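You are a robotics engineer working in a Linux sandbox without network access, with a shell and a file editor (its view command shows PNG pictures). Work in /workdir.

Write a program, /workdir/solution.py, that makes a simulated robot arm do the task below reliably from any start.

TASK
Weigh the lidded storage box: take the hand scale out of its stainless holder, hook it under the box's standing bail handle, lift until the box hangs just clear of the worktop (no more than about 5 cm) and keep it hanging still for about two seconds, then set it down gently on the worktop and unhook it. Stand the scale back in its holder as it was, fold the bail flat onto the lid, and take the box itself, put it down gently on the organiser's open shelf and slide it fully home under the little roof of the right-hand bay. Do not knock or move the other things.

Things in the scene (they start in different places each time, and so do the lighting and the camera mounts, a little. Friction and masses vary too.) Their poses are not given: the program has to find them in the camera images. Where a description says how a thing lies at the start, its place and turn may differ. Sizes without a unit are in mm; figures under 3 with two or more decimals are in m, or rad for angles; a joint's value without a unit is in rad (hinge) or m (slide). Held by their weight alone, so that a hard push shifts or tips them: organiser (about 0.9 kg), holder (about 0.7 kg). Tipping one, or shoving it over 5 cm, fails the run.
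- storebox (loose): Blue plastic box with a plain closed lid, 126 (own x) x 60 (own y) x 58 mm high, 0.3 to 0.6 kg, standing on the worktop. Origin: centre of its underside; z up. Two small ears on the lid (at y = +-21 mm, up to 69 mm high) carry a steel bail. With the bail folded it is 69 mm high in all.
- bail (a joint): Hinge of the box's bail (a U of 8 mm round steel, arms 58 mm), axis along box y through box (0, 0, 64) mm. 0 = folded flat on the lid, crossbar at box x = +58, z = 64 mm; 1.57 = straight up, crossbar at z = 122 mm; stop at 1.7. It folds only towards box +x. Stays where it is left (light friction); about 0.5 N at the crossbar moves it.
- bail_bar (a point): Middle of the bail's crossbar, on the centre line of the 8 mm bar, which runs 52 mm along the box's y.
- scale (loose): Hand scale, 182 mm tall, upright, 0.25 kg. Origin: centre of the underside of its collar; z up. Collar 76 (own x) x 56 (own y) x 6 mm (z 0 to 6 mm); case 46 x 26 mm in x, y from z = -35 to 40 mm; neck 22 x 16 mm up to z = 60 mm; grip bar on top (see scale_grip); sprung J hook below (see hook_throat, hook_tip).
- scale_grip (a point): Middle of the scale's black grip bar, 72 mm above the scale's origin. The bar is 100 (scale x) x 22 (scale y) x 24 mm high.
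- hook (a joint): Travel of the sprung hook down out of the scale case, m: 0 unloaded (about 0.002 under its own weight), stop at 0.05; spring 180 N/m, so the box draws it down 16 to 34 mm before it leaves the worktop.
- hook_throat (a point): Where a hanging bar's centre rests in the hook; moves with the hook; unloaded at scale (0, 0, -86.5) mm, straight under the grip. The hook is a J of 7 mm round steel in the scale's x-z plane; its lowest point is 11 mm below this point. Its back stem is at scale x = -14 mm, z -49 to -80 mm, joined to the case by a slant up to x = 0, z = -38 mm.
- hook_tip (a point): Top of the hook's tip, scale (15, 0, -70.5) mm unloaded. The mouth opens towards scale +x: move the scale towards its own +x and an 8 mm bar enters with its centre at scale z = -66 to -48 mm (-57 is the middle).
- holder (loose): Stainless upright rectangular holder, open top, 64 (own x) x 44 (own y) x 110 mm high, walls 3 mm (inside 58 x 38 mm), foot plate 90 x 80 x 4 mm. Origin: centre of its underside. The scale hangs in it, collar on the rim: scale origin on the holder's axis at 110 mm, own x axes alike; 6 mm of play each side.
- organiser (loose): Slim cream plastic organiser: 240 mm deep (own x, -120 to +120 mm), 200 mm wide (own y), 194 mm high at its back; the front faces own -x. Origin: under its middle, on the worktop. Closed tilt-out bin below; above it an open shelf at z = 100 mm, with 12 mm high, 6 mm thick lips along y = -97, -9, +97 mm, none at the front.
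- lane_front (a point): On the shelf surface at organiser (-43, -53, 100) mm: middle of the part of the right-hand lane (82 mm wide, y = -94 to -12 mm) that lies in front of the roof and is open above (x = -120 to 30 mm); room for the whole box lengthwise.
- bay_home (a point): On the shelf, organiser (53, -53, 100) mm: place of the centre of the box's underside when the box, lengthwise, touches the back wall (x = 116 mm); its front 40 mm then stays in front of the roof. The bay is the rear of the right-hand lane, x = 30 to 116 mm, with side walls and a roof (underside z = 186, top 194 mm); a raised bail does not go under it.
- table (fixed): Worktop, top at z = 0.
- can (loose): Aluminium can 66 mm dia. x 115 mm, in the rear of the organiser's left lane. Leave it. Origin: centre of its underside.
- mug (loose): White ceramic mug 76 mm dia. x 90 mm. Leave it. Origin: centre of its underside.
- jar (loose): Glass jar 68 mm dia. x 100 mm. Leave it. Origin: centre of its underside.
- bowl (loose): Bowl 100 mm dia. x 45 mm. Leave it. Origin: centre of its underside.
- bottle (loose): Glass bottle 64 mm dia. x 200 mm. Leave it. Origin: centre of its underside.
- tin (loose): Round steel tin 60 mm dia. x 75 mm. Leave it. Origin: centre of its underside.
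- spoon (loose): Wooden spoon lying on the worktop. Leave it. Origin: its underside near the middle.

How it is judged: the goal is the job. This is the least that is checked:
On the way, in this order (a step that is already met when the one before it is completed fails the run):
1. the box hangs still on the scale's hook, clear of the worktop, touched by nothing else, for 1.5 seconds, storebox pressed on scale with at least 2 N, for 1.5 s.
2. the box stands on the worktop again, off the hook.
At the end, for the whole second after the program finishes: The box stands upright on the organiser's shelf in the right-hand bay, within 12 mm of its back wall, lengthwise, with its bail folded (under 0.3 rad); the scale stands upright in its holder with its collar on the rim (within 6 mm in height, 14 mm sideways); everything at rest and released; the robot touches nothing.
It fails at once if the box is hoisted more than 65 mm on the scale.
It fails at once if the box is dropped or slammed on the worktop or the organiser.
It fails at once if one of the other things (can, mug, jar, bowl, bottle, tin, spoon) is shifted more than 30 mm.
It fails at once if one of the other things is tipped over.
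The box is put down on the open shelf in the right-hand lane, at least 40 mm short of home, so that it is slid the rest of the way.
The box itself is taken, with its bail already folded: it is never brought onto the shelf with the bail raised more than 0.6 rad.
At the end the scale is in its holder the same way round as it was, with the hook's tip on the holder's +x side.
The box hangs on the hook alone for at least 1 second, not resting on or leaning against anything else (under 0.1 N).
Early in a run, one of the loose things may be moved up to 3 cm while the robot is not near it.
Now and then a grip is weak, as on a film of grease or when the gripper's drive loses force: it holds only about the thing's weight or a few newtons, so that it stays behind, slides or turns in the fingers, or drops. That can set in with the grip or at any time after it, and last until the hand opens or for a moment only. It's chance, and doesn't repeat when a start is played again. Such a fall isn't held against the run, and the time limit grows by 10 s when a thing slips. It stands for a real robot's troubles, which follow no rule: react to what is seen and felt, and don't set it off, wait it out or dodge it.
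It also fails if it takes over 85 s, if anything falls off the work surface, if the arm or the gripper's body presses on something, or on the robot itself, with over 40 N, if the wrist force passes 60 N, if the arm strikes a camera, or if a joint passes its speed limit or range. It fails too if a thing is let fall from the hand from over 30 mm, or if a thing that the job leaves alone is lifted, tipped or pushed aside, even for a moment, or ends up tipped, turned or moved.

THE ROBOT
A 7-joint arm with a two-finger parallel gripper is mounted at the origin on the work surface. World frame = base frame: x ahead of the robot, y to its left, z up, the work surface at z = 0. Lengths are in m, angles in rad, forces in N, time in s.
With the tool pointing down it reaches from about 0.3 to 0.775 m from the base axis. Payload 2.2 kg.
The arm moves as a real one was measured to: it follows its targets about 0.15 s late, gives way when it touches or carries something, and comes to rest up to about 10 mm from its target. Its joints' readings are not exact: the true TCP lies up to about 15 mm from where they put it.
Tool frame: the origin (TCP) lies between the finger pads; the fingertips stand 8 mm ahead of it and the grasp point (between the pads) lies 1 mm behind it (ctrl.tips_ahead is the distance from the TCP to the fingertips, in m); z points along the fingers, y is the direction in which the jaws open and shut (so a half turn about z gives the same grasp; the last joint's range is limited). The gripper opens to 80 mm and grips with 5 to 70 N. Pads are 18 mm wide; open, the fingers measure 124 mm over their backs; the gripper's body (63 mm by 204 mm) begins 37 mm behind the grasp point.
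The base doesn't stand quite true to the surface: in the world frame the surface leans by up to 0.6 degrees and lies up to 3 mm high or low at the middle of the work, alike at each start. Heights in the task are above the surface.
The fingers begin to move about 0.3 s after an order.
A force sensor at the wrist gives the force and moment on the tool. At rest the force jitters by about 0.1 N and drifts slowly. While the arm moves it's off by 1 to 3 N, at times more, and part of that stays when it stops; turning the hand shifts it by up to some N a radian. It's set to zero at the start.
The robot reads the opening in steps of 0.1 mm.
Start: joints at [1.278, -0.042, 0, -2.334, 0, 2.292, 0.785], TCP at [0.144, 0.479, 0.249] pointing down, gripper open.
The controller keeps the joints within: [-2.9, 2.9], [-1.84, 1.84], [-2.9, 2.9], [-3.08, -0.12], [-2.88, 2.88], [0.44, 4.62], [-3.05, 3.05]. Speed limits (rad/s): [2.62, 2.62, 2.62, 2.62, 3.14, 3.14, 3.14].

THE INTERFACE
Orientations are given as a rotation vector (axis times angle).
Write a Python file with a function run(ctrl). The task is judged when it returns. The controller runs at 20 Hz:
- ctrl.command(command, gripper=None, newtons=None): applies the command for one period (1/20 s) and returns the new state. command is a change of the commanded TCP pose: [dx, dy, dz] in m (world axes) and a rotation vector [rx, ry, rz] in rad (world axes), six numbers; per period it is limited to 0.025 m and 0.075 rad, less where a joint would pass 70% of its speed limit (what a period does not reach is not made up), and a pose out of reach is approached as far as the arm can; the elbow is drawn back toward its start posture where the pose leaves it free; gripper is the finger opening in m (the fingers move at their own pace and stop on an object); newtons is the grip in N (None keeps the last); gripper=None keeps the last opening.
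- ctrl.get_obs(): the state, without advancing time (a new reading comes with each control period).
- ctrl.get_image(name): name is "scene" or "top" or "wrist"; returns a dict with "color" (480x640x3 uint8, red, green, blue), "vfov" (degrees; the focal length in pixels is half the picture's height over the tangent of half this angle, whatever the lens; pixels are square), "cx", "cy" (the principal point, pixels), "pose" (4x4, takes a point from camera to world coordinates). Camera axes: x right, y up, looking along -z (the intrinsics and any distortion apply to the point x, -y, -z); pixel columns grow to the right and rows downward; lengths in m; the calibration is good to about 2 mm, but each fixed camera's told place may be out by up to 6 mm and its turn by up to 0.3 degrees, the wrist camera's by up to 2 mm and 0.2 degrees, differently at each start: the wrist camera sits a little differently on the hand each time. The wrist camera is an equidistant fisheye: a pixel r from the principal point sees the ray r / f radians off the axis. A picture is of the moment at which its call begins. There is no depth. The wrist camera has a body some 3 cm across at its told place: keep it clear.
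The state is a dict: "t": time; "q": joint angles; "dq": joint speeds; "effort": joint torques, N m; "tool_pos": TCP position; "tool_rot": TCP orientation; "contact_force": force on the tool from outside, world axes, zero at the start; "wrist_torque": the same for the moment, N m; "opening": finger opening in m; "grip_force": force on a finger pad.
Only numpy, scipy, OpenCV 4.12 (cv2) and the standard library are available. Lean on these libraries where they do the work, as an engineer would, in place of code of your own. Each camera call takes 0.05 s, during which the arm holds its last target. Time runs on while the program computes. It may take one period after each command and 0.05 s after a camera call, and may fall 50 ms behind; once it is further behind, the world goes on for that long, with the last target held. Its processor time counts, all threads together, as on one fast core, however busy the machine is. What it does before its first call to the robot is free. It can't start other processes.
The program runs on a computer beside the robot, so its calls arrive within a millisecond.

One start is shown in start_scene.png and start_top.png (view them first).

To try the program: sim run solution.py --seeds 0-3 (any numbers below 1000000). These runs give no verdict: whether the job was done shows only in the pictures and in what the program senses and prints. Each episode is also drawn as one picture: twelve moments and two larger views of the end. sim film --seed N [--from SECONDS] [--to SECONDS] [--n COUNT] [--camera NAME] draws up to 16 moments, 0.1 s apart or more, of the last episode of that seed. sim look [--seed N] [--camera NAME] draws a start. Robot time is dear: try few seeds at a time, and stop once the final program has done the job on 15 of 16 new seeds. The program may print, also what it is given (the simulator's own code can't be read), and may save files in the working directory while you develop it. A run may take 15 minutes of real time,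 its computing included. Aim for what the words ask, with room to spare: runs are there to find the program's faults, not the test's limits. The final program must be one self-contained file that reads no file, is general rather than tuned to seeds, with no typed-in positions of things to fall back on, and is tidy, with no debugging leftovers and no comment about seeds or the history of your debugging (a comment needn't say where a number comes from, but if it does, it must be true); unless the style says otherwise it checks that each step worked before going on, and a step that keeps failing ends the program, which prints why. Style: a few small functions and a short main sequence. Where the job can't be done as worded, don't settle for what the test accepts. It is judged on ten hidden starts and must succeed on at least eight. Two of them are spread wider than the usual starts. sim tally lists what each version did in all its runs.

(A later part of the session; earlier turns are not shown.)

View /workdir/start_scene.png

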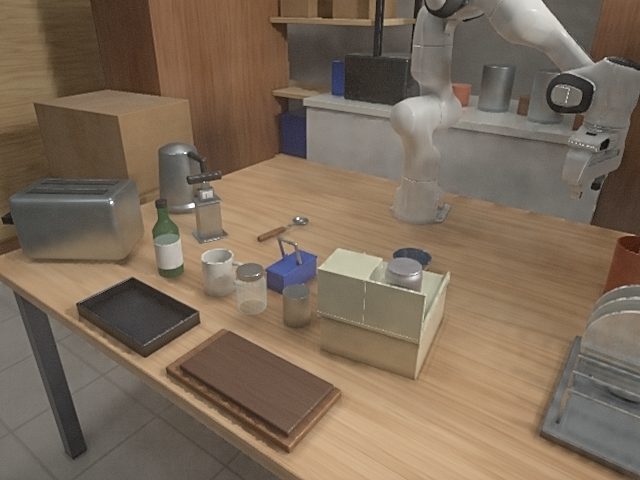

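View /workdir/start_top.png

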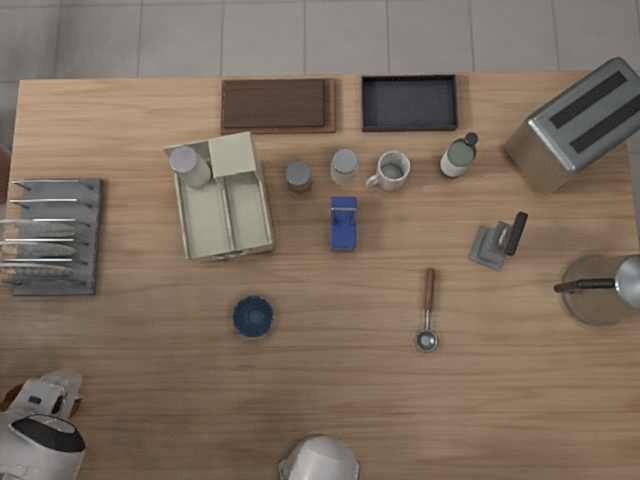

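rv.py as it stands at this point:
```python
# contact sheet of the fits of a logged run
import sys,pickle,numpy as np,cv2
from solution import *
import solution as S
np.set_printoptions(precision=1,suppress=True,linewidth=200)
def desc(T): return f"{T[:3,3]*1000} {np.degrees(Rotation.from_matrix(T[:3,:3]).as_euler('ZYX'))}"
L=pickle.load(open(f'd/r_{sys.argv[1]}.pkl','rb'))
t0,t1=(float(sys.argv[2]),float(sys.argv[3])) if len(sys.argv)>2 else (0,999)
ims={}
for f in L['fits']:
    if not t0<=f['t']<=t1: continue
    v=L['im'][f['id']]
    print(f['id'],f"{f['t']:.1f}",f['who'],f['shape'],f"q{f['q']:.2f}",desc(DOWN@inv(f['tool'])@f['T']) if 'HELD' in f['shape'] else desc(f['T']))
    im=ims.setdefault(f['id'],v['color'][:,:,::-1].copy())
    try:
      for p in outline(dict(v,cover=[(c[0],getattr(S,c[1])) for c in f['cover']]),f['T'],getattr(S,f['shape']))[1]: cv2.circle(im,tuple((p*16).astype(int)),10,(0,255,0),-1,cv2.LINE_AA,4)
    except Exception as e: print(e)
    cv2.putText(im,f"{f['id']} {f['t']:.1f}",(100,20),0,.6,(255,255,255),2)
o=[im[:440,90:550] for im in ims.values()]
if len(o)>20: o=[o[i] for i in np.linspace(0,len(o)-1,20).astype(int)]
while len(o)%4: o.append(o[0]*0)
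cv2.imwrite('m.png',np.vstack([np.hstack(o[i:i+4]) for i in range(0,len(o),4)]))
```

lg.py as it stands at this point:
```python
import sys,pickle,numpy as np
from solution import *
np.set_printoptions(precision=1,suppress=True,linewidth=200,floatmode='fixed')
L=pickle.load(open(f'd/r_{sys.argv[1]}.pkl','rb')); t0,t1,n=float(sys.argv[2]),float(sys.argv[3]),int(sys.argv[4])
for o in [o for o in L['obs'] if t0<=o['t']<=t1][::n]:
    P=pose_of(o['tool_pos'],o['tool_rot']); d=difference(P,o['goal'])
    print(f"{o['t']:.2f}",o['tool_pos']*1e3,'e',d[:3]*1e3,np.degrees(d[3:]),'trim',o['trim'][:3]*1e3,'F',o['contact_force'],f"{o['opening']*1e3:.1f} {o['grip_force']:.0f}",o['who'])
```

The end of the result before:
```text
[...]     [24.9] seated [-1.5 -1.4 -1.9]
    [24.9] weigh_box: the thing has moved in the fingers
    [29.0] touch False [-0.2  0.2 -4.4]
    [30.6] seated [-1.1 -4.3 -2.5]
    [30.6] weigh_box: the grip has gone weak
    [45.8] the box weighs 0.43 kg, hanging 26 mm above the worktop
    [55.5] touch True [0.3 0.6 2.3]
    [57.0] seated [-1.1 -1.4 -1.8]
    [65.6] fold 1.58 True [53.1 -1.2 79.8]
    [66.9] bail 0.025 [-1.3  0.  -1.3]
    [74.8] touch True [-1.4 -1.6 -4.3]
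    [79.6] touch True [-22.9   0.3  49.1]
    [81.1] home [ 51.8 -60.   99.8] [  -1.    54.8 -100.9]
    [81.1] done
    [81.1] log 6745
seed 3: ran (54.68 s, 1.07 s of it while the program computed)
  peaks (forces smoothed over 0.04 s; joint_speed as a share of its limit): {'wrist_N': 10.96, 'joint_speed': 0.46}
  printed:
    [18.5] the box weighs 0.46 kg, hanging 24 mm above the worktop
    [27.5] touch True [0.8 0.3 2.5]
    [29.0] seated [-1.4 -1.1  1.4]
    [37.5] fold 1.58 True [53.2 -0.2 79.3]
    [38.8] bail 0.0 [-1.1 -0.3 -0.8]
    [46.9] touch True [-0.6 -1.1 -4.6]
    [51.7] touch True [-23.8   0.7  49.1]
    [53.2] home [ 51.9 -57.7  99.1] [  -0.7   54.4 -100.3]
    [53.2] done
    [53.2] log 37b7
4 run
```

```bash
cd /workdir; python3 rv.py 6745 7 18 | grep HELD; cp m.png m1.png;  python3 rv.py 4c7f 7 18 | grep HELD; python3 lg.py 6745 27 29 2; python3 lg.py 4c7f 14 17 3; python3 rv.py 6024 26 55; ls -t pics | head -4
```

View /workdir/m1.png

View /workdir/m.png

```text
3 7.7 weigh_box/take_scale/grip HELD_SCALE q0.78 [  1.8   0.3 -67.8] [ 0.1 -1.  -0. ]
4 8.4 weigh_box/take_scale/look/check_hold HELD_SCALE q0.79 [  1.8   0.2 -67.6] [ 0.1 -1.1 -0. ]
5 11.4 weigh_box/approach_bail/look_from/look/check_hold HELD_SCALE q0.92 [  2.2   0.3 -67. ] [ 0.1 -1.3 -0. ]
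6 12.6 weigh_box/approach_bail/look/check_hold HELD_SCALE q0.76 [  1.6   0.2 -66.9] [ 0.1 -0.8 -0. ]
7 15.1 weigh_box/hang_box/carry/move/look/check_hold HELD_SCALE q0.83 [  0.9   1.3 -73.3] [ 0.1 -0.2  0.1]
8 15.1 weigh_box/unhook/look/check_hold HELD_SCALE q0.83 [  0.8   1.4 -73.4] [ 0.1 -0.1  0.1]
9 17.1 weigh_box/unhook/look/check_hold HELD_SCALE q0.82 [ -0.4   1.5 -72.9] [0.1 0.8 0.1]
3 7.4 weigh_box/take_scale/grip HELD_SCALE q0.65 [ -2.5   0.9 -70.1] [ 0.  -0.6  0. ]
4 8.1 weigh_box/take_scale/look/check_hold HELD_SCALE q0.71 [ -0.4   0.3 -70.6] [ 0.1 -2.3 -0.1]
5 10.5 weigh_box/approach_bail/look_from/look/check_hold HELD_SCALE q0.89 [ -0.9   0.2 -70.8] [ 0.1 -1.8 -0.1]
6 11.8 weigh_box/approach_bail/look/check_hold HELD_SCALE q0.88 [ -0.5   0.2 -70.9] [ 0.  -2.1 -0.1]
7 14.3 weigh_box/hang_box/carry/move/look/check_hold HELD_SCALE q0.88 [ -0.    0.2 -71. ] [ 0.  -2.5 -0.1]
8 14.5 weigh_box/hang_box/carry/move/look/check_hold HELD_SCALE q0.90 [  0.6   0.2 -71.1] [ 0.  -2.9 -0.1]
9 14.5 weigh_box/unhook/look/check_hold HELD_SCALE q0.89 [  0.7   0.2 -71.2] [ 0.  -3.  -0.1]
10 16.7 weigh_box/unhook/look/check_hold HELD_SCALE q0.88 [  3.3   0.2 -71.5] [ 0.  -5.  -0.1]
27.00 [ 490.1 -460.2  212.8] e [-1.1 -0.1 13.9] [-0.2  0.1  0.0] trim [-0.1 -3.2  2.5] F [-1.3  0.5 -0.6] 55.0 0 weigh_box/take_scale/move
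27.10 [ 490.3 -460.0  204.0] e [-1.0 -0.1 11.5] [-0.1  0.1  0.1] trim [-0.1 -3.3  2.2] F [-0.1  0.6 -0.7] 55.0 0 weigh_box/take_scale/move
27.20 [ 490.7 -459.9  196.3] e [-0.7 -0.1  8.2] [-0.1  0.2  0.1] trim [ 0.0 -3.3  2.1] F [ 0.4 -0.4 -1.2] 55.0 0 weigh_box/take_scale/move
27.30 [ 491.0 -459.9  190.7] e [-0.4 -0.1  4.2] [-0.1  0.2  0.1] trim [ 0.1 -3.3  2.0] F [-0.1 -0.2 -0.4] 55.0 0 weigh_box/take_scale/move
27.40 [ 491.2 -460.0  187.7] e [-0.3 -0.2  1.2] [-0.1  0.2  0.1] trim [ 0.2 -3.3  1.9] F [-0.6 -0.1 -0.2] 55.0 0 weigh_box/take_scale/settle
27.50 [ 491.2 -460.0  187.0] e [-0.3 -0.2  0.6] [-0.1  0.2  0.1] trim [ 0.2 -3.2  1.8] F [-0.2 -0.4 -0.1] 55.0 0 weigh_box/take_scale/settle
27.60 [ 491.3 -460.1  187.1] e [-0.2 -0.3  0.7] [-0.1  0.2  0.1] trim [ 0.2 -3.2  1.8] F [-0.3 -0.5  0.2] 55.0 0 weigh_box/take_scale/grip/shut/wait
27.70 [ 491.3 -460.2  187.1] e [-0.2 -0.4  0.7] [-0.1  0.2  0.1] trim [ 0.2 -3.2  1.8] F [-0.3 -0.5  0.3] 55.0 0 weigh_box/take_scale/grip/shut/wait
27.80 [ 491.2 -460.3  187.1] e [-0.2 -0.5  0.7] [-0.1  0.2  0.1] trim [ 0.2 -3.2  1.8] F [-0.2 -0.4  0.2] 55.0 0 weigh_box/take_scale/grip/shut/wait
27.90 [ 491.2 -460.3  187.1] e [-0.2 -0.5  0.7] [-0.1  0.2  0.1] trim [ 0.2 -3.2  1.8] F [-0.3 -0.4  0.2] 48.8 0 weigh_box/take_scale/grip/shut/wait
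28.00 [ 491.2 -460.3  187.1] e [-0.2 -0.5  0.7] [-0.1  0.2  0.1] trim [ 0.2 -3.2  1.8] F [-0.2 -0.2  0.2] 39.2 0 weigh_box/take_scale/grip/shut/wait
28.10 [ 491.2 -460.3  187.1] e [-0.2 -0.5  0.7] [-0.1  0.2  0.1] trim [ 0.2 -3.2  1.8] F [-1.0  0.9  0.7] 29.4 0 weigh_box/take_scale/grip/shut/wait
28.20 [ 491.6 -460.0  187.0] e [ 0.1 -0.2  0.5] [-0.1  0.2  0.1] trim [ 0.2 -3.2  1.8] F [-0.2  0.1 -1.3] 21.7 50 weigh_box/take_scale/grip/shut/wait
28.30 [ 491.5 -460.0  186.9] e [ 0.1 -0.2  0.5] [-0.1  0.2  0.1] trim [ 0.2 -3.2  1.8] F [-0.5  0.4  1.1] 21.7 50 weigh_box/take_scale/grip/wait
28.45 [ 491.5 -460.3  186.7] e [ 0.1 -0.5 -0.9] [-0.1  0.1  0.1] trim [ 0.2 -3.2  1.8] F [0.1 0.2 0.2] 21.9 6 weigh_box/take_scale/carry/move
28.55 [ 491.6 -460.3  186.7] e [ 0.2 -0.5  1.1] [-0.1  0.1  0.1] trim [ 0.2 -3.2  1.8] F [-0.3 -0.0 -0.2] 21.9 5 weigh_box/return_scale/set_down/feel
28.65 [ 491.6 -460.3  186.6] e [ 0.1 -0.4  3.1] [-0.1  0.1  0.1] trim [ 0.2 -3.2  1.8] F [-0.1 -0.1  0.5] 21.9 5 weigh_box/return_scale/set_down/feel
28.75 [ 491.5 -460.2  186.4] e [ 0.0 -0.4  4.8] [-0.1  0.1  0.1] trim [ 0.2 -3.2  1.8] F [0.0 0.1 0.8] 21.9 5 weigh_box/return_scale/set_down/feel
28.85 [ 491.2 -460.2  185.2] e [-0.2 -0.4  5.6] [-0.1  0.1  0.1] trim [ 0.2 -3.2  1.8] F [-0.1  0.0  1.1] 21.9 5 weigh_box/return_scale/set_down/feel
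28.95 [ 491.0 -460.2  183.0] e [-0.5 -0.3  5.4] [-0.1  0.1  0.1] trim [ 0.2 -3.2  1.8] F [-0.3 -0.1  0.8] 21.9 5 weigh_box/return_scale/set_down/feel
14.01 [466.1 -73.9 279.4] e [ 3.2 -2.3 -3.8] [-0.0 -0.4 -0.3] trim [ 0.0 -1.8  4.9] F [-0.5 -0.5 -2.3] 21.7 50 weigh_box/hang_box/carry/move
14.16 [464.5 -72.6 284.0] e [ 1.7 -1.1 -0.1] [-0.1 -0.4 -0.2] trim [-0.5 -1.2  4.7] F [-0.3  0.2 -1.7] 21.7 50 weigh_box/hang_box/carry/move
14.36 [463.7 -71.8 284.2] e [ 0.9 -0.2 -2.2] [-0.0 -0.2 -0.1] trim [-1.0 -1.0  4.4] F [-0.8 -0.1 -2.5] 21.7 50 weigh_box/hang_box/carry/move
14.51 [463.6 -71.7 285.3] e [ 0.8 -0.1 -5.3] [ 0.0 -0.1 -0.1] trim [-1.2 -0.9  4.5] F [-0.6  0.4 -3.4] 21.7 50 weigh_box/hang_box/carry/move
14.76 [463.4 -71.5 289.2] e [ 0.5 -0.1  2.8] [ 0.0 -0.2 -0.1] trim [-1.5 -0.9  4.3] F [ 0.1  0.1 -3.1] 21.7 50 weigh_box/unhook/carry/move
14.91 [461.4 -70.8 285.7] e [-1.4  0.5  9.1] [ 0.0 -0.5 -0.0] trim [-1.5 -0.9  4.5] F [-0.3 -0.3 -1.8] 21.7 50 weigh_box/unhook/carry/move
15.06 [459.9 -69.6 277.8] e [-2.9  1.5 12.4] [-0.0 -0.3  0.2] trim [-1.2 -1.1  4.5] F [-0.4  0.7 -1.7] 21.7 50 weigh_box/unhook/carry/move
15.21 [460.1 -69.4 266.4] e [-2.7  1.6  9.4] [-0.0 -0.1  0.3] trim [-0.8 -1.3  4.3] F [-1.2 -0.5 -3.4] 21.7 50 weigh_box/unhook/carry/move
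15.36 [460.6 -69.6 256.7] e [-2.1  1.3  1.7] [0.0 0.4 0.3] trim [-0.3 -1.7  4.3] F [-0.2 -0.5 -3.0] 21.7 50 weigh_box/unhook/settle
15.51 [461.1 -69.7 253.7] e [-1.7  1.2 -1.3] [0.1 0.6 0.2] trim [ 0.4 -2.1  4.6] F [-0.4  0.3 -2.6] 21.7 50 weigh_box/unhook/settle
15.66 [461.7 -70.6 254.0] e [-1.1  0.4 -1.0] [0.0 0.4 0.1] trim [ 1.0 -2.5  5.0] F [-0.8  0.3 -2.5] 21.7 50 weigh_box/unhook/settle
15.81 [462.2 -71.6 254.2] e [ 1.6 -0.8 -0.8] [0.0 0.2 0.0] trim [ 1.3 -2.5  5.4] F [-0.5  0.2 -2.6] 21.7 50 weigh_box/unhook/carry/move
15.96 [460.9 -72.5 254.7] e [ 9.7 -2.0 -0.4] [ 0.0  0.1 -0.1] trim [ 1.4 -2.2  5.6] F [-0.1 -0.0 -1.9] 21.7 50 weigh_box/unhook/carry/move
16.11 [452.0 -73.7 254.8] e [14.2 -3.5 -0.3] [ 0.0  0.1 -0.4] trim [ 1.2 -1.8  5.6] F [-1.2 -1.2 -3.1] 21.7 50 weigh_box/unhook/carry/move
16.26 [438.1 -72.9 255.4] e [13.7 -3.2  0.4] [-0.0  0.1 -0.6] trim [ 1.1 -1.5  5.7] F [-0.3  0.6 -2.4] 21.7 50 weigh_box/unhook/carry/move
16.41 [424.2 -71.7 256.4] e [ 9.3 -2.2  1.3] [-0.1  0.1 -0.6] trim [ 1.1 -1.2  5.6] F [-0.7  0.2 -2.8] 21.7 50 weigh_box/unhook/carry/move
16.56 [414.8 -71.1 256.9] e [ 2.0 -1.7  1.8] [-0.1  0.0 -0.5] trim [ 1.2 -1.0  5.4] F [-1.3 -0.0 -3.2] 21.7 50 weigh_box/unhook/wait
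16.71 [412.6 -70.8 256.8] e [-0.2 -1.4  1.7] [-0.1  0.0 -0.5] trim [ 1.2 -1.0  5.4] F [-0.5  0.1 -2.7] 21.7 50 weigh_box/unhook/wait
16.96 [412.7 -70.6 256.9] e [-0.1 -1.2 -8.2] [-0.1 -0.0 -0.4] trim [ 1.3 -0.5  4.8] F [-0.8 -0.1 -2.6] 21.7 50 weigh_box/return_scale/rise/move
23 28.4 weigh_box/return_scale/refine HELD_SCALE q0.80 [   2.1    1.3 -172.6] [-0.4  1.1  0.6]
24 31.1 measure_organiser/locate/refine ORGANISER q0.70 [594.8 346.1  11.9] [-8.2 -0.4  0.1]
25 33.8 shelve_box/fold_bail/inspect_box/locate/refine BOX q0.68 [ 567.1 -102.3    5.9] [-29.2  -0.   -0. ]
26 38.3 shelve_box/fold_bail/refine FOLDED_BOX q0.66 [ 565.7 -101.6    4. ] [-29.2   0.6   0. ]
27 40.6 shelve_box/take_box/grip FOLDED_BOX q0.65 [ 566.2 -100.3    3.6] [-29.    0.1   0.1]
28 41.3 shelve_box/take_box/look/check_hold FOLDED_BOX q0.62 [ 569.8 -100.8   16.6] [-29.1  -0.3   0.3]
29 44.9 shelve_box/put_on_shelf/look/check_hold FOLDED_BOX q0.71 [534.4 299.8 141.7] [-7.7  0.  -0. ]
30 52.9 slide_home/refine ORGANISER q0.57 [593.8 346.8  11.6] [-8.1 -0.4  0.2]
30 52.9 slide_home/refine BOX q0.89 [636.6 280.3 108.9] [-8.5 -0.   0. ]
film_35_3.png
film_35_2.png
film_35_1.png
film_35_0.png
```

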